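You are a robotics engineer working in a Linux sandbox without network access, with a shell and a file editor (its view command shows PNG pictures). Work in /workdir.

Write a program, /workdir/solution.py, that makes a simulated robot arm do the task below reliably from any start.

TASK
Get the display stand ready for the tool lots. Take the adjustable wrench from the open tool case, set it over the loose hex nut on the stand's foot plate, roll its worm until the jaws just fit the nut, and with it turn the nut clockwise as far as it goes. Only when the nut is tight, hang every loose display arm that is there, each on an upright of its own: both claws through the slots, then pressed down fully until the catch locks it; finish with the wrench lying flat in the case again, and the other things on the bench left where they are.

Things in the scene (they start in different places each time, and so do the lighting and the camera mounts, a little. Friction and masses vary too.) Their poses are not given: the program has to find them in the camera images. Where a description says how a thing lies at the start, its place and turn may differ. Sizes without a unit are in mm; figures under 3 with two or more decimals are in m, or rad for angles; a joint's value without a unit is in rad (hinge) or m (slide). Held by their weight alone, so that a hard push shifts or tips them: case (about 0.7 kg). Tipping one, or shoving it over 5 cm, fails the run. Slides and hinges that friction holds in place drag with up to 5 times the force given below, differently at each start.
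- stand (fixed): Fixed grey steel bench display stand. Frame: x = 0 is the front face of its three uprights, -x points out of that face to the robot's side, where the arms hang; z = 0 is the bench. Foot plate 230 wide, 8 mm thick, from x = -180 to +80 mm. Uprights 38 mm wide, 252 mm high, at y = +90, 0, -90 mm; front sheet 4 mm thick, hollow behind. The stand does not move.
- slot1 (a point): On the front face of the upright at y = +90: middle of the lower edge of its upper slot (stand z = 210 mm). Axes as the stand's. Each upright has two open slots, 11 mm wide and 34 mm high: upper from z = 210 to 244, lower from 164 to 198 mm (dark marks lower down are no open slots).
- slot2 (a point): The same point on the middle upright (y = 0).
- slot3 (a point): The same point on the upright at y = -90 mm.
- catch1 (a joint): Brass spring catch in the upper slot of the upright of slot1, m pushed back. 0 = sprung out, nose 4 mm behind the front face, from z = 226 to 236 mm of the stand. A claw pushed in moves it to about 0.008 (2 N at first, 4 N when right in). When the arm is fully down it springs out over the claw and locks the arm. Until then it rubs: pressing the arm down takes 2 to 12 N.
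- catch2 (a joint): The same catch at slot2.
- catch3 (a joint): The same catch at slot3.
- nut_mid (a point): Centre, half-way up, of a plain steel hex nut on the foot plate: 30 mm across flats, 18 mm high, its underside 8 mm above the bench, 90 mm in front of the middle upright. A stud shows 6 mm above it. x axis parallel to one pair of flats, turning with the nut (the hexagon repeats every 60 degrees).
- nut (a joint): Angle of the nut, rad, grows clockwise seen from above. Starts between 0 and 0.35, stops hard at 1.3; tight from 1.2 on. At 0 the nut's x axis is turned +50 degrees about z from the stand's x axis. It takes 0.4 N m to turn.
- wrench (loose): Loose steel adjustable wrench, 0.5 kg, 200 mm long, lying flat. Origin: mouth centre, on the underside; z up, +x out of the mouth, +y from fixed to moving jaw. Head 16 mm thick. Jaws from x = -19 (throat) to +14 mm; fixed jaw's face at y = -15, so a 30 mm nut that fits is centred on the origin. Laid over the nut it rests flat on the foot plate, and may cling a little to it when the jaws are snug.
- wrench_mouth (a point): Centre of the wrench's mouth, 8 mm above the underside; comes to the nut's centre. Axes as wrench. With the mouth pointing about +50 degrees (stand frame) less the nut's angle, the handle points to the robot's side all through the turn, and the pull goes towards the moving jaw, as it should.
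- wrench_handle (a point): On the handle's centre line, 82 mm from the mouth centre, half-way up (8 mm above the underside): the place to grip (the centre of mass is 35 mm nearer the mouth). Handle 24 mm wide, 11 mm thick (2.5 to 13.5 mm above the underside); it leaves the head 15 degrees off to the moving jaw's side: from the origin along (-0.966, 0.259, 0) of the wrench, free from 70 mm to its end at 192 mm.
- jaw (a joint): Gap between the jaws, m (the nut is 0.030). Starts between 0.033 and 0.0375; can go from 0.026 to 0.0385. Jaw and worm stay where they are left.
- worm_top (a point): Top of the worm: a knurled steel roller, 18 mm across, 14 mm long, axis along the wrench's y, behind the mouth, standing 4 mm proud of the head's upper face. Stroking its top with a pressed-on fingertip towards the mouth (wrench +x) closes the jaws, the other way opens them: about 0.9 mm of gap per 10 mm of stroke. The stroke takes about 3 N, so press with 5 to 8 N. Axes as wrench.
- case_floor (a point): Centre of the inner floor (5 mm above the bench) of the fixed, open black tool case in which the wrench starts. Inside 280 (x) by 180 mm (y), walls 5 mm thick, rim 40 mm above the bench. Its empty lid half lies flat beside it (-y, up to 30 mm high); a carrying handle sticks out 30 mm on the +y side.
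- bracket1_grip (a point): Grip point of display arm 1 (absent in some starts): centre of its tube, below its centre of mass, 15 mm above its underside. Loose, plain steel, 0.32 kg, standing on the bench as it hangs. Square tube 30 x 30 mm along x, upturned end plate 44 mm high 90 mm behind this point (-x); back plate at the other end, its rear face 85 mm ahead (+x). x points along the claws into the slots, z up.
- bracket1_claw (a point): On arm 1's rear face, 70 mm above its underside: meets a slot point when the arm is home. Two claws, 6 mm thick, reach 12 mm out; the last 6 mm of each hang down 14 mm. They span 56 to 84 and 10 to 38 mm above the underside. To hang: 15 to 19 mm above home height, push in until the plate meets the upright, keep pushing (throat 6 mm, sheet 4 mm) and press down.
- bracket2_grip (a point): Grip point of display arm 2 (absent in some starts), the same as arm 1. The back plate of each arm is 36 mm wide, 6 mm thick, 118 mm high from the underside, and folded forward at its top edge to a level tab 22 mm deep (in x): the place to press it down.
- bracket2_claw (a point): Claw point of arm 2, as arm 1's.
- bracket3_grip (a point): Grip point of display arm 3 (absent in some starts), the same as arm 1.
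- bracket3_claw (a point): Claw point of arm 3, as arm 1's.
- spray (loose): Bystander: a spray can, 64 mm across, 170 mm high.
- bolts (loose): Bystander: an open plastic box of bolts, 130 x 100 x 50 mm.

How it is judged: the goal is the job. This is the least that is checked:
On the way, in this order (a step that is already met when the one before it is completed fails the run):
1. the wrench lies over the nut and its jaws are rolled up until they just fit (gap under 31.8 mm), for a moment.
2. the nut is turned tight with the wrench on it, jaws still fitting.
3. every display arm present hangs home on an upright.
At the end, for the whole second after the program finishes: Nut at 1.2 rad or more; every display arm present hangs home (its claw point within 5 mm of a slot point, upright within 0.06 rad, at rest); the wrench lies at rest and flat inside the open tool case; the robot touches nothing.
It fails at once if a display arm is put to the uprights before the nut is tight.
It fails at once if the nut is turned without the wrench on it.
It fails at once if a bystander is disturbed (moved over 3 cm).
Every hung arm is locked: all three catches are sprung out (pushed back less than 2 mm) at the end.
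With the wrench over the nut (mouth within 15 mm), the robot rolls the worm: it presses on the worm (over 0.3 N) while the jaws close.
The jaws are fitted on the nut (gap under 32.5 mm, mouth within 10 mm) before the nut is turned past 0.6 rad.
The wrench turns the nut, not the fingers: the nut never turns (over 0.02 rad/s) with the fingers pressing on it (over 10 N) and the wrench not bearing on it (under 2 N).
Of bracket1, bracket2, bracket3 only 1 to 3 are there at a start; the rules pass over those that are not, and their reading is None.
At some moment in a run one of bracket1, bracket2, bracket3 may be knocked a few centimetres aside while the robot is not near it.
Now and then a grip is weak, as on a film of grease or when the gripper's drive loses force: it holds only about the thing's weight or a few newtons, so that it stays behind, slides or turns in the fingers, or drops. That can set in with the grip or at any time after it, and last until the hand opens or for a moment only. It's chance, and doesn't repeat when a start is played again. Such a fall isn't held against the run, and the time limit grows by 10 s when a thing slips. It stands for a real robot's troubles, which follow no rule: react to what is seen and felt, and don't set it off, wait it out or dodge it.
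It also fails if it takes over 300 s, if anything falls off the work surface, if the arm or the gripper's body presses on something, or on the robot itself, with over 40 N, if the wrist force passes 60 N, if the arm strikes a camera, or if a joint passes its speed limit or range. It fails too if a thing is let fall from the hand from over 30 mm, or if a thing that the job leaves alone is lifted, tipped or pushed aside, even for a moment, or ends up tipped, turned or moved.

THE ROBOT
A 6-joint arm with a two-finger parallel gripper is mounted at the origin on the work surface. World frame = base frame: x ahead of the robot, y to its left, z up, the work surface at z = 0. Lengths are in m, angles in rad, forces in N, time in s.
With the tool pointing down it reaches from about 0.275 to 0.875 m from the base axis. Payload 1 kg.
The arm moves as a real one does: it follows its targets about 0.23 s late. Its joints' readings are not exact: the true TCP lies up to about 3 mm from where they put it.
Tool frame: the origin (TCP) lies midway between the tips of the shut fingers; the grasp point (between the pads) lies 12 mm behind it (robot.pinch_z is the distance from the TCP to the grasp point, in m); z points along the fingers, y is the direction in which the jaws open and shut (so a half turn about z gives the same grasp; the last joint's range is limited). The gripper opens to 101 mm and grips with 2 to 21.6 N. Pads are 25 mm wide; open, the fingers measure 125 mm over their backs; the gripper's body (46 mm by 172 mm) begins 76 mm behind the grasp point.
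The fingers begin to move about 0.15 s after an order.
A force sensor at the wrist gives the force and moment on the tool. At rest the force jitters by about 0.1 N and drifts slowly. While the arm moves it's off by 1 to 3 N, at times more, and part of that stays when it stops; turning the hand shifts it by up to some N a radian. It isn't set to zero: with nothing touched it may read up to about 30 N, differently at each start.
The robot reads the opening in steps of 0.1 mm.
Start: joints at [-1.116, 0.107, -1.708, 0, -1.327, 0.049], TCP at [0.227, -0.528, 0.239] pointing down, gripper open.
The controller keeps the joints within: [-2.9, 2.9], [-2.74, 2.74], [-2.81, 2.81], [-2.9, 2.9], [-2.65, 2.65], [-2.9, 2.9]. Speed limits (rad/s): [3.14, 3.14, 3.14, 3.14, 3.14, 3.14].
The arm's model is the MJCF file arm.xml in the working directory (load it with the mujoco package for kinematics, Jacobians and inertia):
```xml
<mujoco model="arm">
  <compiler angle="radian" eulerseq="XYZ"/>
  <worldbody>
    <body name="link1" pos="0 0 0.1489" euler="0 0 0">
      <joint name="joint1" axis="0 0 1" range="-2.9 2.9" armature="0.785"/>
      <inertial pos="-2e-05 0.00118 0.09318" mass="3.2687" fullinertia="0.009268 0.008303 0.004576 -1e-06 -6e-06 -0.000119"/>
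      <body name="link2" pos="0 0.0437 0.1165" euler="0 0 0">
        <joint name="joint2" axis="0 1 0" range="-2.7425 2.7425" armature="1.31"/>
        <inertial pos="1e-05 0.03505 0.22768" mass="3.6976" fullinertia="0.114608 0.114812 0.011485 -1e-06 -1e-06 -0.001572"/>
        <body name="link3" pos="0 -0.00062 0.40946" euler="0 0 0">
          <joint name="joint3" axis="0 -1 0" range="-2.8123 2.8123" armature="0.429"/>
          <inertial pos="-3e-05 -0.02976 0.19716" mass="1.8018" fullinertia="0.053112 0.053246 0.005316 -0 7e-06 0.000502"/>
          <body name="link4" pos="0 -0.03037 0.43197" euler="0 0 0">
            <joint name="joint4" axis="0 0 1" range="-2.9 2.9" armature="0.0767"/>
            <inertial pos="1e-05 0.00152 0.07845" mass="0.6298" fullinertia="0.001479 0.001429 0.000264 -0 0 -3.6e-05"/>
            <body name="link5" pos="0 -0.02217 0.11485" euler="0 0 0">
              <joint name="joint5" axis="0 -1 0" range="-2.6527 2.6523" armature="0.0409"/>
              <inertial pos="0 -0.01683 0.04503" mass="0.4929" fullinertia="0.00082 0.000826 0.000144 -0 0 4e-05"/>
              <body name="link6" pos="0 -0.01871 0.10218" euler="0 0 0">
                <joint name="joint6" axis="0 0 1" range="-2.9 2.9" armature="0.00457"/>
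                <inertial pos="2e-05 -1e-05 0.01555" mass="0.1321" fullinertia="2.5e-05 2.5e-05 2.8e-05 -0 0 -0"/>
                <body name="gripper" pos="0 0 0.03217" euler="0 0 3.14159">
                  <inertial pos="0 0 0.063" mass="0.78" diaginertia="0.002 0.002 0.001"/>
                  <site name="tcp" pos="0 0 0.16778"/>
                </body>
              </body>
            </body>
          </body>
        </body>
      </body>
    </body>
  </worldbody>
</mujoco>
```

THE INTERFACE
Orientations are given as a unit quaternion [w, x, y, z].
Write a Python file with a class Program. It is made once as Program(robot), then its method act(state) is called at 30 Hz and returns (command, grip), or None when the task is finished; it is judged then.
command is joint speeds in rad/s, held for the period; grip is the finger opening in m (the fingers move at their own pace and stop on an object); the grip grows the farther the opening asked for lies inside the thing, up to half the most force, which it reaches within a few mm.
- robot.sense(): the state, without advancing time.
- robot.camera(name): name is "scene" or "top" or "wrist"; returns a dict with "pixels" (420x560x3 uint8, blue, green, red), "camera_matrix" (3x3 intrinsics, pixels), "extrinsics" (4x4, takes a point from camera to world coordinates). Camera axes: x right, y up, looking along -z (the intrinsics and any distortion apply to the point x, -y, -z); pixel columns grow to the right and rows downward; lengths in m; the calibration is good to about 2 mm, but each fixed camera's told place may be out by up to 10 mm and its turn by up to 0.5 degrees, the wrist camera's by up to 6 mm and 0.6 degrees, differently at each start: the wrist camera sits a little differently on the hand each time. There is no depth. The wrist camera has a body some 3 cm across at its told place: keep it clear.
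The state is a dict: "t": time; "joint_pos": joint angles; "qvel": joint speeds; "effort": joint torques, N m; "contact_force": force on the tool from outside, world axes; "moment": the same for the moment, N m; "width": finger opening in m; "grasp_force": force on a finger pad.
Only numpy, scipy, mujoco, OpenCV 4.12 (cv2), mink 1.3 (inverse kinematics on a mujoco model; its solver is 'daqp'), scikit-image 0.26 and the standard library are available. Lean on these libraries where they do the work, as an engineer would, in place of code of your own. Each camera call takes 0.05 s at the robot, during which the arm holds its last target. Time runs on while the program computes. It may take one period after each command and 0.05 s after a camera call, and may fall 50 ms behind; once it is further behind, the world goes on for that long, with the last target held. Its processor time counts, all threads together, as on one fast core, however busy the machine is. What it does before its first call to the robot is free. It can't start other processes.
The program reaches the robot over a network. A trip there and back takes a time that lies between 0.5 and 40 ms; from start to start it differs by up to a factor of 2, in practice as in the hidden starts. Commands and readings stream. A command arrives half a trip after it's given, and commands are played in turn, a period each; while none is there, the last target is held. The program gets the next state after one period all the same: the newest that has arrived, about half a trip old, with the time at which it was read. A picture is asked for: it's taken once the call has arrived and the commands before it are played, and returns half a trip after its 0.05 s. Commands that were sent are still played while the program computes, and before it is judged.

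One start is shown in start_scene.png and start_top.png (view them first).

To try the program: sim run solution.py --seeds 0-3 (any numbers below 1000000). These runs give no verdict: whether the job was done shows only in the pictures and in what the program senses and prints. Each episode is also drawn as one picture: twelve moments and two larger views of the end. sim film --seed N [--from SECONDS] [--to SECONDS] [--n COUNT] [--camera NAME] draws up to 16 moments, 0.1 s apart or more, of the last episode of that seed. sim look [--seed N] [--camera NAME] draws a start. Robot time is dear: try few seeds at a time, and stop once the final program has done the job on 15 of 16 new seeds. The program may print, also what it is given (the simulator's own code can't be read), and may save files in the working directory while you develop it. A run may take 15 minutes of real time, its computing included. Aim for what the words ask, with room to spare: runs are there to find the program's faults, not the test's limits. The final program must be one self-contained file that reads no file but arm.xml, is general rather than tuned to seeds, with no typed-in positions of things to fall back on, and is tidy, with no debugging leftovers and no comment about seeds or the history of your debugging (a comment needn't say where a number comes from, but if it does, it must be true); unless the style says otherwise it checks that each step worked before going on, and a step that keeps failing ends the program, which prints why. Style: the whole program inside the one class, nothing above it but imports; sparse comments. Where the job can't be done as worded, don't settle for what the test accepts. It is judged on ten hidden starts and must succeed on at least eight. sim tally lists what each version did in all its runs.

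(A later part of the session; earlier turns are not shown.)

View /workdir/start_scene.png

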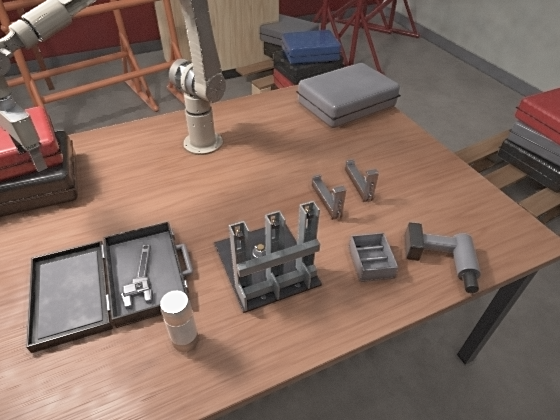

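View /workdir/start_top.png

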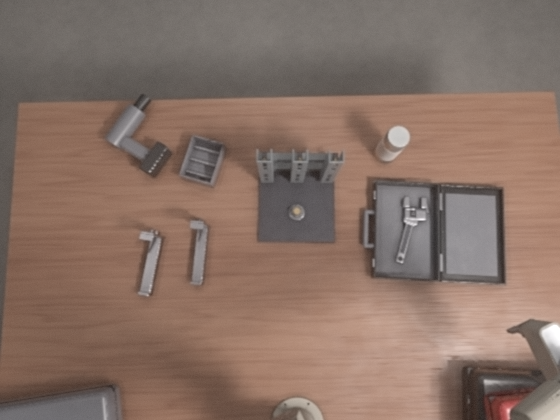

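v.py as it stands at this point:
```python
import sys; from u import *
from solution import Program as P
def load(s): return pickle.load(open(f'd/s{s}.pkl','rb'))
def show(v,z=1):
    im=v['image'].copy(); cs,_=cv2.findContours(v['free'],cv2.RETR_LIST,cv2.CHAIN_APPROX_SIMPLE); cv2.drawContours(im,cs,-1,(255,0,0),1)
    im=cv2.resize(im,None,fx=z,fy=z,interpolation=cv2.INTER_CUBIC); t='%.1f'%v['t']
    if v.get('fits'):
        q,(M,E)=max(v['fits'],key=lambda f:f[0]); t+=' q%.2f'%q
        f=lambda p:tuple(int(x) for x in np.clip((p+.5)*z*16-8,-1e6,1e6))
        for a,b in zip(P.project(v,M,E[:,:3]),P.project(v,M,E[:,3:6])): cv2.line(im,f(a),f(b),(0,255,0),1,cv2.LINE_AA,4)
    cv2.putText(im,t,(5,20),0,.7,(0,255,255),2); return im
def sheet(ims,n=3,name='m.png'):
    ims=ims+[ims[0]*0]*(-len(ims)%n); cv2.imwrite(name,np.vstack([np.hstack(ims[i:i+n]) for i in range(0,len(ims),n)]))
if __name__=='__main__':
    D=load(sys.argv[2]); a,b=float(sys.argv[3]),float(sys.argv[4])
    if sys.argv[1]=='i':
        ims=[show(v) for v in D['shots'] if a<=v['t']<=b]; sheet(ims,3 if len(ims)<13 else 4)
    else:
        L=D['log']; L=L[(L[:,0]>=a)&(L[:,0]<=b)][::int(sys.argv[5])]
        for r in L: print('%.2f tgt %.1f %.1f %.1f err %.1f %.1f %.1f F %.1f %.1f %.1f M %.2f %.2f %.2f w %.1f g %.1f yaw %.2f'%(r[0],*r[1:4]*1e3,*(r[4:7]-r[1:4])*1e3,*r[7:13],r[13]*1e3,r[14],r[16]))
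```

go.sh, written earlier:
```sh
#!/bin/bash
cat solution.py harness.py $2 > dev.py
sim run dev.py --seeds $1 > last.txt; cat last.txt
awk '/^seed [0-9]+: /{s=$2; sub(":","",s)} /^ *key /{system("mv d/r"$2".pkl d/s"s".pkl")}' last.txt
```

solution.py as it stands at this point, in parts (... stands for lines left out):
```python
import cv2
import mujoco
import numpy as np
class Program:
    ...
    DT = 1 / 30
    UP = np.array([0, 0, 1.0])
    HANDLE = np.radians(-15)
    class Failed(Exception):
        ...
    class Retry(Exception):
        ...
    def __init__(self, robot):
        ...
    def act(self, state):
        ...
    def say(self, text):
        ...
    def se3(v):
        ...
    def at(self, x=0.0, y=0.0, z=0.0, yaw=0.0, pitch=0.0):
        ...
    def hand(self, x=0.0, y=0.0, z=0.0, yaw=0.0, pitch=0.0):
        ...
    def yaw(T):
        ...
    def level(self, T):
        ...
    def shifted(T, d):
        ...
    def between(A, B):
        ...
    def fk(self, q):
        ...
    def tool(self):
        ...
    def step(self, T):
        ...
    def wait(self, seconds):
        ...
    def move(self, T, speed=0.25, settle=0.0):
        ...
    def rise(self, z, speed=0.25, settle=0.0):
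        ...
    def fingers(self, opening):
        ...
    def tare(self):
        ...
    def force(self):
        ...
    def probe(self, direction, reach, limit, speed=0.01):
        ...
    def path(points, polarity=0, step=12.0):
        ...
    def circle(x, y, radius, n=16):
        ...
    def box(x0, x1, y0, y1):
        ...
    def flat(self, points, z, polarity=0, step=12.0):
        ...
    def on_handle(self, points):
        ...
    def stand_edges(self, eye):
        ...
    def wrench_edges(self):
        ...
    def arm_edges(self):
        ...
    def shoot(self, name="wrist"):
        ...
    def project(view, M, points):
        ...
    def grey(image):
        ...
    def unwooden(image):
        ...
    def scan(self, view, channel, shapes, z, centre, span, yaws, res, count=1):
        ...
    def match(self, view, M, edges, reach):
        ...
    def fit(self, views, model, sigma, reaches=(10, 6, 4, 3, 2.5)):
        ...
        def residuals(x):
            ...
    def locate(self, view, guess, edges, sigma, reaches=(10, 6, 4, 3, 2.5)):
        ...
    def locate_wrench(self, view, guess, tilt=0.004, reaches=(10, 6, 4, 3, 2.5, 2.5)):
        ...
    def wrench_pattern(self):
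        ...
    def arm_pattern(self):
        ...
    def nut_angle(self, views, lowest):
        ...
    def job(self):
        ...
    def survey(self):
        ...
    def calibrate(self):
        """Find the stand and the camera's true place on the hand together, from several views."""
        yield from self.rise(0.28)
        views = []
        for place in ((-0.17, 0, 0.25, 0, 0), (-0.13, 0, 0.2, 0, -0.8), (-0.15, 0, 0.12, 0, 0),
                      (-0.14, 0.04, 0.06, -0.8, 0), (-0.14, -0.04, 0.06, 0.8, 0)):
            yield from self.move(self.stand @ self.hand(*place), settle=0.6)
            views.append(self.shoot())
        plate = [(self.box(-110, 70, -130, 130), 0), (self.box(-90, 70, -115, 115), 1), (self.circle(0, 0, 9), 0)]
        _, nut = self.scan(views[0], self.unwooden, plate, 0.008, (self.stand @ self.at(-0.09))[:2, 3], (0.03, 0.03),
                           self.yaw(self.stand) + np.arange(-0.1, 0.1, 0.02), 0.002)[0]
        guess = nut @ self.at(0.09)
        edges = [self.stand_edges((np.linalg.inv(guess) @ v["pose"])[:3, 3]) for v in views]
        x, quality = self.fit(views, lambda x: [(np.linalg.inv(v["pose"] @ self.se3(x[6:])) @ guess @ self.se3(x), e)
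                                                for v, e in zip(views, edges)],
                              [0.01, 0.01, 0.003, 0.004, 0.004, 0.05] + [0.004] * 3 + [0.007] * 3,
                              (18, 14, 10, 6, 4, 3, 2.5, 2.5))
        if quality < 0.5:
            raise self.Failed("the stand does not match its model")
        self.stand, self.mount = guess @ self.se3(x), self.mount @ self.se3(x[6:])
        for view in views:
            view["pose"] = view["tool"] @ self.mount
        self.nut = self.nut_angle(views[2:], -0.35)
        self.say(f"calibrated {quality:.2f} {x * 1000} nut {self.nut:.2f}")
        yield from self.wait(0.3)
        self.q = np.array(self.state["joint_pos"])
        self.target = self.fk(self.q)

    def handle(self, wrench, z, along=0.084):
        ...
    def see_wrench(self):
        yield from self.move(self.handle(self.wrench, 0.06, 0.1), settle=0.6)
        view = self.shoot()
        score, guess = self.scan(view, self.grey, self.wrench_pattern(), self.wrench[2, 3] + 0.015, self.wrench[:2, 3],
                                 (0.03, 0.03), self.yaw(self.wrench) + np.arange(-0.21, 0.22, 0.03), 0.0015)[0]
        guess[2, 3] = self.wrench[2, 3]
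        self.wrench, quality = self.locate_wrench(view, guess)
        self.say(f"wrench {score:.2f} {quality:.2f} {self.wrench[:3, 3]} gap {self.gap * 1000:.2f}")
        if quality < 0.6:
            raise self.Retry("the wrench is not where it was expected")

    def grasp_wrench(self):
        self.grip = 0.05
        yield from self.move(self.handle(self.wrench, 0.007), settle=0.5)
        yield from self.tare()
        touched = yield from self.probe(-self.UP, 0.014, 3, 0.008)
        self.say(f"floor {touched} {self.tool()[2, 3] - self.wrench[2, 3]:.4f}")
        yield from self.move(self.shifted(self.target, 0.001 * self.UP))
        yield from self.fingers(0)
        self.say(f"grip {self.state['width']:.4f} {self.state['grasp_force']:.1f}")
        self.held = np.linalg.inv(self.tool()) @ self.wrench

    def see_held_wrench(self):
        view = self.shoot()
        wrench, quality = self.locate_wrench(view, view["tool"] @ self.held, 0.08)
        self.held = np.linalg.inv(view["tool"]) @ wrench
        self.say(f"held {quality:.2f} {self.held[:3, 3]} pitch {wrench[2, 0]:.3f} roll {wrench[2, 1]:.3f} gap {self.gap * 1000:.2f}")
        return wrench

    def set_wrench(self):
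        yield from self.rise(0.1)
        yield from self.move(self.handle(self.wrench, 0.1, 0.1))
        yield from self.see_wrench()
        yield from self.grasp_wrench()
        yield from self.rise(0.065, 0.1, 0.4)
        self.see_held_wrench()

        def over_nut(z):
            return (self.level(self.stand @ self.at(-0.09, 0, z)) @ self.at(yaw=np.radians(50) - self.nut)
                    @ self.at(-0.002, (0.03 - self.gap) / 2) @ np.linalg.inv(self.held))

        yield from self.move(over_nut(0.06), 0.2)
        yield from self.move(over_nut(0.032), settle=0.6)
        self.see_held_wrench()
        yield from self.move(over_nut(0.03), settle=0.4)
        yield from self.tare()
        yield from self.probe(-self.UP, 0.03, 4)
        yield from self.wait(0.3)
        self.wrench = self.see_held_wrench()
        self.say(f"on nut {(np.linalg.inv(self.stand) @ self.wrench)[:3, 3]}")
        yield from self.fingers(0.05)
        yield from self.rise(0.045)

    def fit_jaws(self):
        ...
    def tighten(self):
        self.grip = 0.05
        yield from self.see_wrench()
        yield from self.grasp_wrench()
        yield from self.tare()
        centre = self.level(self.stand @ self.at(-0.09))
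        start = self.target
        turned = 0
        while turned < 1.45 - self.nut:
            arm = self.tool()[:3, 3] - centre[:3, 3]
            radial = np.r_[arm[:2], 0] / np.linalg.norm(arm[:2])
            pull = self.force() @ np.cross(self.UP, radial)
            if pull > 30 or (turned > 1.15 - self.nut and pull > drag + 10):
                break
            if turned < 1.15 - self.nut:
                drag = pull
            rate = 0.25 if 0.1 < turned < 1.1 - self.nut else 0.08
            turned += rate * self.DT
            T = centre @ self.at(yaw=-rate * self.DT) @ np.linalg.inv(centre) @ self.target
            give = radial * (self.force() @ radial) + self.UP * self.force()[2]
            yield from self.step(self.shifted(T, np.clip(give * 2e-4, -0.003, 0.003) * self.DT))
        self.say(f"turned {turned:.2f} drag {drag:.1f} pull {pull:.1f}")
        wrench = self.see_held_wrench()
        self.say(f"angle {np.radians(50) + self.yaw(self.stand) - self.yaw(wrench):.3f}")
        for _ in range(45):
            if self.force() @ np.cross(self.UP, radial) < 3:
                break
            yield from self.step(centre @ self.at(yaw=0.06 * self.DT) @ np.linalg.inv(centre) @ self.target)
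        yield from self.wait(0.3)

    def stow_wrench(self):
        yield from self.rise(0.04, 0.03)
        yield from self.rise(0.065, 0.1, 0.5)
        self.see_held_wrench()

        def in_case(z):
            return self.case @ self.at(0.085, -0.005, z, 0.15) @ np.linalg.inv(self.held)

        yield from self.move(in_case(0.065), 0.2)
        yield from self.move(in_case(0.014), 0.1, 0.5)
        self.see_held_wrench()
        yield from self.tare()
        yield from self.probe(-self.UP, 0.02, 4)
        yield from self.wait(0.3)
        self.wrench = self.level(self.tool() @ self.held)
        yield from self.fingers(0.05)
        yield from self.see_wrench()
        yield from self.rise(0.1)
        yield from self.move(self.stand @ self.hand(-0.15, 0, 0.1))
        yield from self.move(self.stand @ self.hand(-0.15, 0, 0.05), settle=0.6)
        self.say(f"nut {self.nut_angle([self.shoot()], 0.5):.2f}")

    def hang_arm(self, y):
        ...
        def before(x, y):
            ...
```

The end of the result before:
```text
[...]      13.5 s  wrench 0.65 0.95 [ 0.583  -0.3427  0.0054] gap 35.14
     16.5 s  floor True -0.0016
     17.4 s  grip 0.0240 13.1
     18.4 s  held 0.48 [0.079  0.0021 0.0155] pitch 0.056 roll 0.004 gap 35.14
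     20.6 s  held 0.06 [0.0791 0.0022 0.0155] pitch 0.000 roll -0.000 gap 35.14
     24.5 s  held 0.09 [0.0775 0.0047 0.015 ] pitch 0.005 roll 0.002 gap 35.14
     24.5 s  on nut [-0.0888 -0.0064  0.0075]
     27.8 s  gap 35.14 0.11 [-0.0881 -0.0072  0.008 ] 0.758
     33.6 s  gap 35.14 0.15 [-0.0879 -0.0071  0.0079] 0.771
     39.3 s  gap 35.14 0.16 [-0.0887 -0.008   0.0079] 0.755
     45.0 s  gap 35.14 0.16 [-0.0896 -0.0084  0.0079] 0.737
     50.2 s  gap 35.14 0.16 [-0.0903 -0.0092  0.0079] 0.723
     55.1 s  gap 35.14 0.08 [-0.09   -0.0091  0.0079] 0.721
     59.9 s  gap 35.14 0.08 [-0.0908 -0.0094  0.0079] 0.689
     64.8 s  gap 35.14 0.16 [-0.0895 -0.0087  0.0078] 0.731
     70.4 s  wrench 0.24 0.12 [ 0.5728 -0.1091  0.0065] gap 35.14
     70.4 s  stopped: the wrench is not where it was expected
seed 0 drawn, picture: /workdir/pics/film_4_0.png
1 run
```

```bash
cd /workdir; python v.py i 0 12 40; python v.py l 0 15 25 4
```

View /workdir/m.png

```text
15.00 tgt 502.9 -317.4 12.1 err 0.3 -0.2 0.8 F -0.0 -0.0 -0.1 M 0.28 -0.01 0.04 w 50.0 g 0.0 yaw -0.31
15.13 tgt 502.9 -317.4 11.0 err 0.3 -0.2 1.7 F 0.0 0.1 0.2 M 0.27 -0.01 0.04 w 50.0 g 0.0 yaw -0.31
15.27 tgt 502.9 -317.4 10.0 err 0.3 -0.2 2.3 F 0.1 -0.1 0.2 M 0.28 -0.01 0.05 w 50.0 g 0.0 yaw -0.31
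15.40 tgt 502.9 -317.4 8.9 err 0.4 -0.2 2.4 F 0.0 -0.1 0.1 M 0.27 -0.01 0.04 w 50.0 g 0.0 yaw -0.31
15.53 tgt 502.9 -317.4 7.8 err 0.5 -0.3 2.6 F -0.1 -0.2 -0.0 M 0.28 -0.01 0.04 w 50.0 g 0.0 yaw -0.31
15.67 tgt 502.9 -317.4 6.8 err 0.5 -0.3 2.6 F 0.5 0.0 -0.1 M 0.27 -0.03 0.04 w 50.0 g 0.0 yaw -0.31
15.80 tgt 502.9 -317.4 5.7 err 0.2 -0.1 2.4 F 0.1 0.3 -0.1 M 0.28 -0.02 0.04 w 50.0 g 0.0 yaw -0.31
15.93 tgt 502.9 -317.4 4.6 err 0.1 -0.1 2.3 F 0.3 0.4 0.1 M 0.28 -0.01 0.04 w 50.0 g 0.0 yaw -0.31
16.07 tgt 502.9 -317.4 3.6 err 0.1 -0.0 2.3 F 0.3 -0.1 0.0 M 0.29 -0.01 0.04 w 50.0 g 0.0 yaw -0.31
16.20 tgt 502.9 -317.4 2.5 err 0.0 -0.0 2.2 F 0.1 -0.1 -0.1 M 0.28 -0.02 0.04 w 50.0 g 0.0 yaw -0.31
16.33 tgt 502.9 -317.4 1.4 err 0.0 -0.0 2.4 F -0.3 0.1 1.4 M 0.33 -0.00 0.04 w 50.0 g 0.7 yaw -0.31
16.47 tgt 502.9 -317.4 0.4 err 0.3 -0.2 3.4 F -0.9 0.4 2.9 M 0.44 0.11 0.05 w 50.0 g 1.4 yaw -0.31
16.60 tgt 502.9 -317.4 2.5 err 0.3 -0.2 1.3 F -1.7 1.1 6.2 M 0.67 0.31 0.09 w 50.0 g 3.0 yaw -0.31
16.73 tgt 502.9 -317.4 3.2 err 0.3 -0.2 0.6 F -1.7 1.4 6.4 M 0.69 0.32 0.10 w 50.0 g 3.1 yaw -0.31
16.87 tgt 502.9 -317.4 3.2 err 0.3 -0.2 0.5 F -1.4 1.2 5.4 M 0.62 0.26 0.09 w 50.0 g 2.7 yaw -0.31
17.00 tgt 502.9 -317.4 3.2 err 0.4 0.2 0.5 F -0.6 2.0 5.5 M 0.82 0.09 0.07 w 49.0 g 2.8 yaw -0.31
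17.13 tgt 502.9 -317.4 3.2 err 1.8 0.2 0.5 F 0.6 1.7 4.2 M 0.65 -0.11 0.04 w 33.4 g 1.8 yaw -0.31
17.27 tgt 502.9 -317.4 3.2 err 1.6 -0.1 0.5 F 0.5 1.3 3.9 M 0.59 -0.12 0.08 w 24.0 g 13.0 yaw -0.31
17.40 tgt 502.9 -317.4 3.3 err 1.6 -0.1 0.5 F 0.6 0.6 4.1 M 0.50 -0.17 0.08 w 24.0 g 13.1 yaw -0.31
17.53 tgt 502.9 -317.4 11.6 err 1.6 -0.1 -7.8 F 1.5 0.8 3.5 M 0.53 -0.28 0.10 w 24.0 g 13.1 yaw -0.31
17.67 tgt 502.9 -317.4 34.1 err 1.5 -0.1 -30.3 F 3.4 -0.5 -1.4 M 0.26 -0.62 0.07 w 24.0 g 11.7 yaw -0.31
17.80 tgt 502.9 -317.4 56.7 err -8.3 3.7 -49.0 F -0.3 0.6 -4.8 M 0.36 0.10 0.10 w 24.0 g 10.8 yaw -0.31
17.93 tgt 502.9 -317.4 64.9 err -6.0 2.7 -36.9 F -0.1 1.3 -3.8 M 0.37 0.01 0.07 w 24.0 g 10.8 yaw -0.31
18.07 tgt 502.9 -317.4 65.0 err 0.2 -1.1 -12.8 F 0.7 0.4 -3.0 M 0.24 -0.05 0.05 w 24.0 g 10.8 yaw -0.31
18.20 tgt 502.9 -317.4 65.0 err -0.7 -0.4 -4.5 F -0.0 -0.6 -4.7 M 0.28 0.04 0.05 w 24.0 g 10.8 yaw -0.31
18.33 tgt 502.9 -317.4 65.0 err -1.7 0.4 -2.9 F 0.5 -0.4 -4.4 M 0.27 0.03 0.04 w 24.0 g 10.8 yaw -0.31
18.55 tgt 503.0 -315.7 65.1 err -0.6 -1.5 -1.0 F 0.5 -0.1 -4.2 M 0.28 0.02 0.04 w 24.0 g 10.8 yaw -0.30
18.68 tgt 503.4 -300.8 66.1 err -1.0 -16.3 -1.7 F -0.0 -0.2 -4.5 M 0.22 0.05 0.03 w 24.0 g 10.8 yaw -0.24
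18.82 tgt 504.3 -267.0 68.3 err -0.5 -47.7 -2.0 F -0.2 -0.6 -4.1 M 0.01 0.08 -0.01 w 24.0 g 10.8 yaw -0.11
18.95 tgt 505.6 -219.9 71.3 err -1.1 -78.2 -3.8 F -0.1 -1.1 -4.8 M -0.00 0.06 -0.03 w 24.0 g 10.8 yaw 0.08
19.08 tgt 506.9 -171.2 74.5 err -1.4 -96.1 -4.9 F -2.8 -5.4 -4.7 M -0.88 0.28 -0.41 w 24.5 g 11.1 yaw 0.27
19.22 tgt 507.9 -133.1 77.0 err 3.9 -100.3 2.0 F -3.1 -10.7 2.2 M -1.86 0.10 -0.40 w 31.0 g 12.1 yaw 0.42
19.35 tgt 508.4 -113.5 78.2 err 6.5 -76.4 6.5 F -3.4 -13.3 3.0 M -2.22 0.08 -0.48 w 41.1 g 12.6 yaw 0.50
19.48 tgt 508.5 -109.9 78.5 err 4.9 -29.8 3.8 F -2.9 1.0 -0.9 M 0.49 -0.08 -0.08 w 9.2 g 0.0 yaw 0.51
19.62 tgt 508.5 -109.9 73.6 err 5.2 -10.3 9.9 F -0.6 -0.1 0.3 M 0.37 -0.21 -0.05 w 0.6 g 0.0 yaw 0.51
19.75 tgt 508.5 -109.9 58.6 err 3.1 -3.9 22.7 F -1.9 -2.6 0.4 M 0.23 -0.19 -0.06 w 0.5 g 0.0 yaw 0.51
19.88 tgt 508.5 -109.9 50.6 err 2.2 -1.9 22.9 F -1.7 -3.0 0.3 M 0.20 -0.22 -0.06 w 0.5 g 0.0 yaw 0.51
20.02 tgt 508.5 -109.9 50.5 err -0.2 -0.8 9.7 F -1.5 -2.4 -0.9 M 0.22 -0.21 -0.07 w 0.5 g 0.0 yaw 0.51
20.15 tgt 508.5 -109.9 50.5 err -0.9 -0.4 2.6 F -1.1 -3.0 0.3 M 0.22 -0.21 -0.07 w 0.5 g 0.0 yaw 0.51
20.28 tgt 508.5 -109.9 50.5 err 0.2 -0.4 1.2 F -1.4 -2.9 0.3 M 0.20 -0.21 -0.06 w 0.5 g 0.0 yaw 0.51
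20.42 tgt 508.5 -109.9 50.5 err 0.2 -0.2 0.6 F -1.3 -2.7 0.3 M 0.22 -0.22 -0.07 w 0.5 g 0.0 yaw 0.51
20.55 tgt 508.5 -109.9 50.5 err 0.2 -0.1 0.4 F -1.2 -2.8 0.1 M 0.20 -0.22 -0.06 w 0.5 g 0.0 yaw 0.51
20.77 tgt 508.5 -109.8 49.3 err 0.1 -0.0 1.3 F -1.2 -2.6 0.3 M 0.21 -0.21 -0.07 w 0.5 g 0.0 yaw 0.51
20.90 tgt 508.5 -109.8 48.5 err 0.2 -0.0 1.9 F -1.1 -2.7 0.1 M 0.21 -0.21 -0.06 w 0.5 g 0.0 yaw 0.51
21.03 tgt 508.5 -109.8 48.5 err -0.0 -0.0 0.8 F -1.3 -2.5 0.2 M 0.21 -0.22 -0.06 w 0.5 g 0.0 yaw 0.51
21.17 tgt 508.5 -109.8 48.5 err -0.1 0.0 0.2 F -1.3 -2.5 0.4 M 0.22 -0.20 -0.06 w 0.5 g 0.0 yaw 0.51
21.30 tgt 508.5 -109.8 48.5 err 0.0 -0.0 0.1 F -1.3 -2.3 0.4 M 0.22 -0.21 -0.05 w 0.5 g 0.0 yaw 0.51
21.43 tgt 508.5 -109.8 48.5 err 0.0 -0.0 0.0 F -1.4 -2.6 0.3 M 0.22 -0.21 -0.05 w 0.5 g 0.0 yaw 0.51
21.57 tgt 508.5 -109.8 47.8 err 0.0 -0.0 0.7 F 0.3 0.2 -0.1 M 0.22 -0.20 -0.06 w 0.5 g 0.0 yaw 0.51
21.70 tgt 508.5 -109.8 46.5 err 0.1 -0.0 2.0 F -0.1 -0.2 -0.1 M 0.21 -0.20 -0.05 w 0.5 g 0.0 yaw 0.51
21.83 tgt 508.5 -109.8 45.1 err 0.0 -0.0 2.5 F 0.4 0.2 0.2 M 0.22 -0.21 -0.06 w 0.5 g 0.0 yaw 0.51
21.97 tgt 508.5 -109.8 43.8 err -0.0 0.0 2.6 F -0.0 0.0 0.1 M 0.22 -0.20 -0.06 w 0.5 g 0.0 yaw 0.51
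22.10 tgt 508.5 -109.8 42.5 err -0.0 -0.0 2.7 F -0.0 -0.2 0.3 M 0.22 -0.20 -0.07 w 0.5 g 0.0 yaw 0.51
22.23 tgt 508.5 -109.8 41.1 err -0.0 -0.0 2.8 F -0.3 -0.1 0.1 M 0.22 -0.21 -0.06 w 0.5 g 0.0 yaw 0.51
22.37 tgt 508.5 -109.8 39.8 err 0.0 -0.0 2.8 F 0.1 0.6 0.1 M 0.23 -0.22 -0.07 w 0.5 g 0.0 yaw 0.51
22.50 tgt 508.5 -109.8 38.5 err 0.0 -0.0 2.8 F 0.1 -0.0 -0.1 M 0.22 -0.22 -0.05 w 0.5 g 0.0 yaw 0.51
22.63 tgt 508.5 -109.8 37.1 err 0.0 -0.0 2.8 F -0.1 -0.4 -0.3 M 0.21 -0.21 -0.06 w 0.5 g 0.0 yaw 0.51
22.77 tgt 508.5 -109.8 35.8 err 0.0 -0.0 2.8 F 0.0 -0.2 0.1 M 0.21 -0.21 -0.06 w 0.5 g 0.0 yaw 0.51
22.90 tgt 508.5 -109.8 34.5 err 0.0 -0.0 2.8 F 0.1 0.1 -0.1 M 0.22 -0.21 -0.06 w 0.5 g 0.0 yaw 0.51
23.03 tgt 508.5 -109.8 33.1 err 0.0 -0.0 2.8 F -0.2 -0.3 0.1 M 0.21 -0.20 -0.06 w 0.5 g 0.0 yaw 0.51
23.17 tgt 508.5 -109.8 31.8 err 0.0 -0.0 2.8 F -0.1 -0.0 -0.2 M 0.21 -0.21 -0.06 w 0.5 g 0.0 yaw 0.51
23.30 tgt 508.5 -109.8 30.5 err 0.0 -0.0 2.8 F 0.1 0.1 0.0 M 0.22 -0.21 -0.06 w 0.5 g 0.0 yaw 0.51
23.43 tgt 508.5 -109.8 29.1 err 0.0 -0.0 2.8 F 0.1 0.0 0.1 M 0.21 -0.20 -0.06 w 0.5 g 0.0 yaw 0.51
23.57 tgt 508.5 -109.8 27.8 err 0.0 -0.0 2.8 F 0.5 -0.2 -0.2 M 0.21 -0.21 -0.07 w 0.5 g 0.0 yaw 0.51
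23.70 tgt 508.5 -109.8 26.5 err 0.0 -0.0 2.8 F -0.3 -0.3 0.2 M 0.21 -0.20 -0.06 w 0.5 g 0.0 yaw 0.51
23.83 tgt 508.5 -109.8 25.1 err 0.0 -0.0 2.8 F 0.4 -0.2 -0.1 M 0.21 -0.21 -0.05 w 0.5 g 0.0 yaw 0.51
23.97 tgt 508.5 -109.8 23.8 err 0.0 -0.0 2.8 F 0.1 -0.1 -0.4 M 0.22 -0.20 -0.06 w 0.5 g 0.0 yaw 0.51
24.10 tgt 508.5 -109.8 22.5 err 0.1 -0.1 3.5 F -0.4 0.1 1.7 M 0.21 -0.07 -0.08 w 0.5 g 1.0 yaw 0.51
24.23 tgt 508.5 -109.8 24.1 err 0.2 -0.1 1.6 F -1.6 0.5 5.1 M 0.24 0.21 -0.11 w 0.5 g 2.6 yaw 0.51
24.37 tgt 508.5 -109.8 24.1 err 0.2 -0.1 1.4 F -2.2 0.9 6.8 M 0.26 0.33 -0.12 w 0.5 g 3.5 yaw 0.51
24.50 tgt 508.5 -109.8 24.1 err 0.2 -0.1 1.4 F -2.1 0.5 6.7 M 0.25 0.33 -0.12 w 0.5 g 3.4 yaw 0.51
24.72 tgt 508.5 -109.8 24.1 err 0.2 -0.1 1.4 F -2.1 0.6 6.4 M 0.27 0.29 -0.12 w 0.5 g 3.3 yaw 0.51
24.85 tgt 508.5 -109.8 24.1 err -0.7 1.4 1.3 F -2.9 3.7 7.6 M 0.82 0.48 -0.18 w 4.4 g 4.5 yaw 0.51
24.98 tgt 508.5 -109.8 24.1 err -4.2 7.8 1.4 F -6.6 11.7 13.0 M 2.24 1.18 -0.34 w 21.6 g 8.1 yaw 0.51
```

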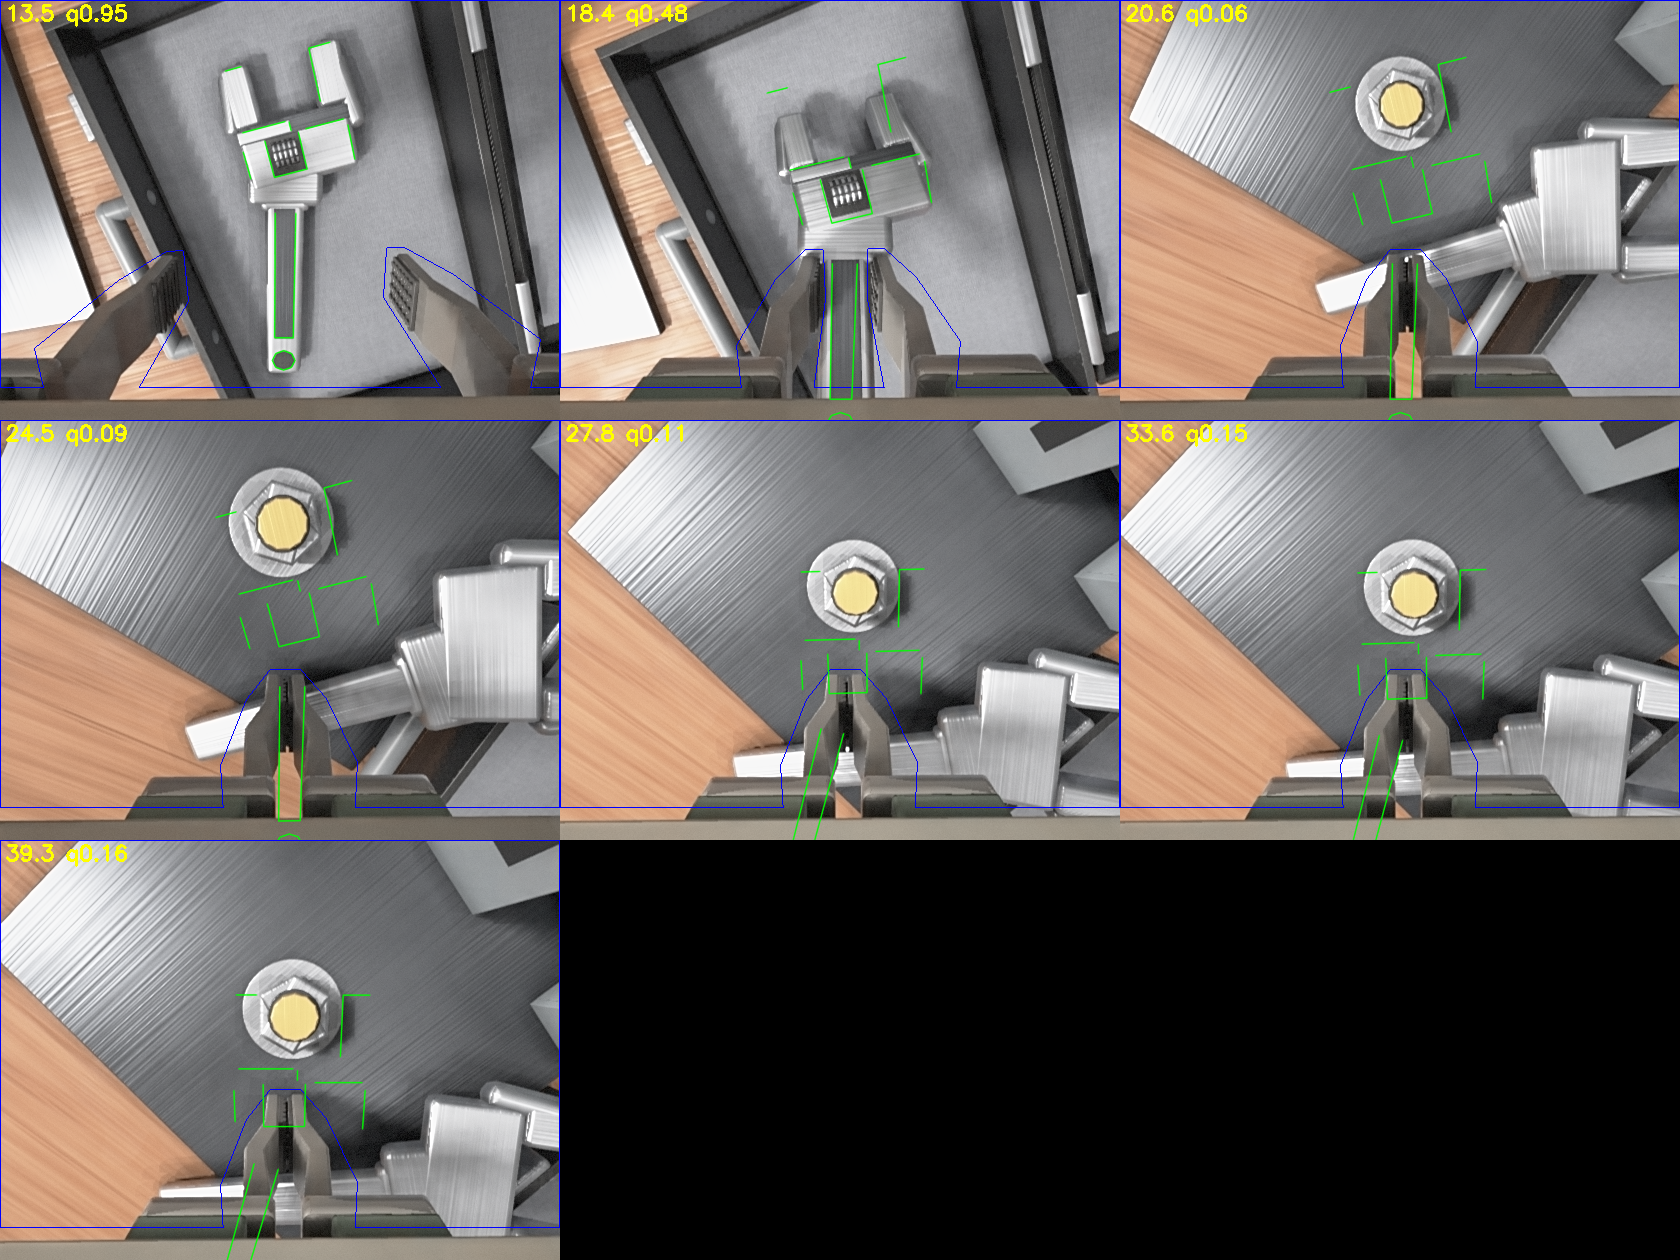

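```bash
cd /workdir; python - <<'E'
s=open('solution.py').read()
a=s.index("    def grasp_wrench"); b=s.index("    def see_held_wrench")
s=s[:a]+'''    def grasp_wrench(self, grasp, opening):
        self.grip = opening
        yield from self.move(self.shifted(grasp, 0.03 * self.UP), settle=0.3)
        yield from self.move(grasp, 0.05, settle=0.6)
        yield from self.fingers(0)
        self.say(f"grip {self.state['width']:.4f} {self.state['grasp_force']:.1f}")
        self.held = np.linalg.inv(self.tool()) @ self.wrench

    def head(self):
        return self.level(self.wrench) @ self.hand(-0.04, 0.003, 0.002)

'''+s[b:]
s=s.replace("""        yield from self.grasp_wrench()
        yield from self.rise(0.065, 0.1, 0.4)""","""        yield from self.grasp_wrench(self.head(), 0.085)
        yield from self.rise(0.065, 0.05, 0.5)""")
s=s.replace("""        yield from self.grasp_wrench()
        yield from self.tare()""","""        yield from self.grasp_wrench(self.handle(self.wrench, 0.002, 0.11), 0.05)
        yield from self.tare()""")
s=s.replace("""        yield from self.rise(0.04, 0.03)
""","""        yield from self.fingers(0.05)
        self.wrench = self.level(self.tool() @ self.held)
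        yield from self.see_wrench()
        yield from self.grasp_wrench(self.head(), 0.085)
        yield from self.rise(0.04, 0.02)
""")
s=s.replace("""        yield from self.fingers(0.05)
        yield from self.rise(0.045)""","""        yield from self.fingers(0.085)
        yield from self.rise(0.045, settle=0.2)""")
s=s.replace("""        yield from self.fingers(0.05)
        yield from self.see_wrench()
        yield from self.rise(0.1)""","""        yield from self.fingers(0.085)
        yield from self.rise(0.06)
        yield from self.see_wrench()
        yield from self.rise(0.1)""")
s=s.replace("""        self.wrench = self.level(self.tool() @ self.held)
        yield from self.see_wrench()""","""        self.wrench = self.level(self.tool() @ self.held)
        yield from self.rise(0.05)
        yield from self.see_wrench()""")
s=s.replace("""gap {self.gap * 1000:.2f}")
        return wrench""","""gap {self.gap * 1000:.2f}")
        if quality < 0.5:
            raise self.Retry("the wrench has moved in the fingers")
        return wrench""")
s=s.replace("""        self.nut = self.nut_angle(views""","""        self.wrench[2, 3] += self.stand[2, 3]
        self.nut = self.nut_angle(views""")
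open('solution.py','w').write(s)
E
./go.sh 0;  python v.py i 0 12 70
```

View /workdir/m.png

```text
seed 0: ran (75.13 s, 2.2 s of it while the program computed)
  peaks (forces smoothed over 0.04 s; joint_speed as a share of its limit): {'wrist_N': 15.67, 'joint_speed': 0.69}
  printed:
    key 237774116
      0.0 s  stand 0.94 [ 0.586 -0.072] -0.10
      0.0 s  wrench 0.52 [ 0.589 -0.342] -0.02
      0.0 s  case 0.62 [ 0.5043 -0.3373] 0.06
      0.0 s  arm 0.93 [0.506 0.188] 0.08
      0.0 s  arm 0.93 [0.538 0.292] -0.10
      0.0 s  arm 0.90 [0.47  0.416] -0.10
      0.0 s  arm 0.60 [ 0.574 -0.164] -0.10
      0.0 s  arm 0.59 [0.598 0.024] -0.16
     10.4 s  calibrated 0.94 [  1.8107  -3.9455  -1.2639   0.3772  -0.9258 -18.0898  -3.0476   1.3035  -0.8139   6.5533  -7.7257 -13.8847] nut 0.02
     13.4 s  wrench 0.66 0.93 [ 0.583  -0.3427  0.005 ] gap 35.13
     16.6 s  grip 0.0661 10.8
     18.3 s  held 1.00 [ 0.0414  0.0021 -0.0017] pitch 0.046 roll 0.004 gap 35.22
     20.6 s  held 1.00 [ 0.0416  0.0018 -0.002 ] pitch 0.013 roll 0.008 gap 35.28
     24.0 s  held 1.00 [ 0.0421  0.0025 -0.0044] pitch 0.050 roll -0.016 gap 35.27
     24.0 s  on nut [-0.0884 -0.0033  0.0144]
     27.2 s  gap 35.11 0.89 [-0.0899 -0.0049  0.0089] 0.730
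     32.4 s  gap 33.92 0.81 [-0.0898 -0.0043  0.0093] 0.736
     37.3 s  gap 33.00 0.81 [-0.0899 -0.0035  0.0094] 0.746
     42.1 s  gap 31.98 0.85 [-0.0904 -0.0024  0.0096] 0.766
     46.9 s  gap 31.80 0.85 [-0.0905 -0.0024  0.0098] 0.766
     51.8 s  gap 31.80 0.81 [-0.0906 -0.0023  0.01  ] 0.768
     53.4 s  wrench 0.63 0.93 [ 0.5767 -0.0726  0.0084] gap 31.60
     56.4 s  grip 0.0240 10.7
     66.1 s  turned 1.43 drag 2.4 pull 1.4
     66.1 s  held 0.88 [ 0.1095 -0.0048 -0.005 ] pitch 0.029 roll -0.040 gap 31.78
     66.1 s  angle 1.338
     68.7 s  wrench 0.36 0.77 [ 0.5752 -0.0696  0.0165] gap 31.99
     71.7 s  grip 0.0658 10.8
     73.7 s  held 0.48 [ 0.0397 -0.0001  0.0038] pitch 0.005 roll 0.007 gap 31.99
     73.7 s  stopped: the wrench has moved in the fingers
seed 0 drawn, picture: /workdir/pics/film_5_0.png
1 run
```

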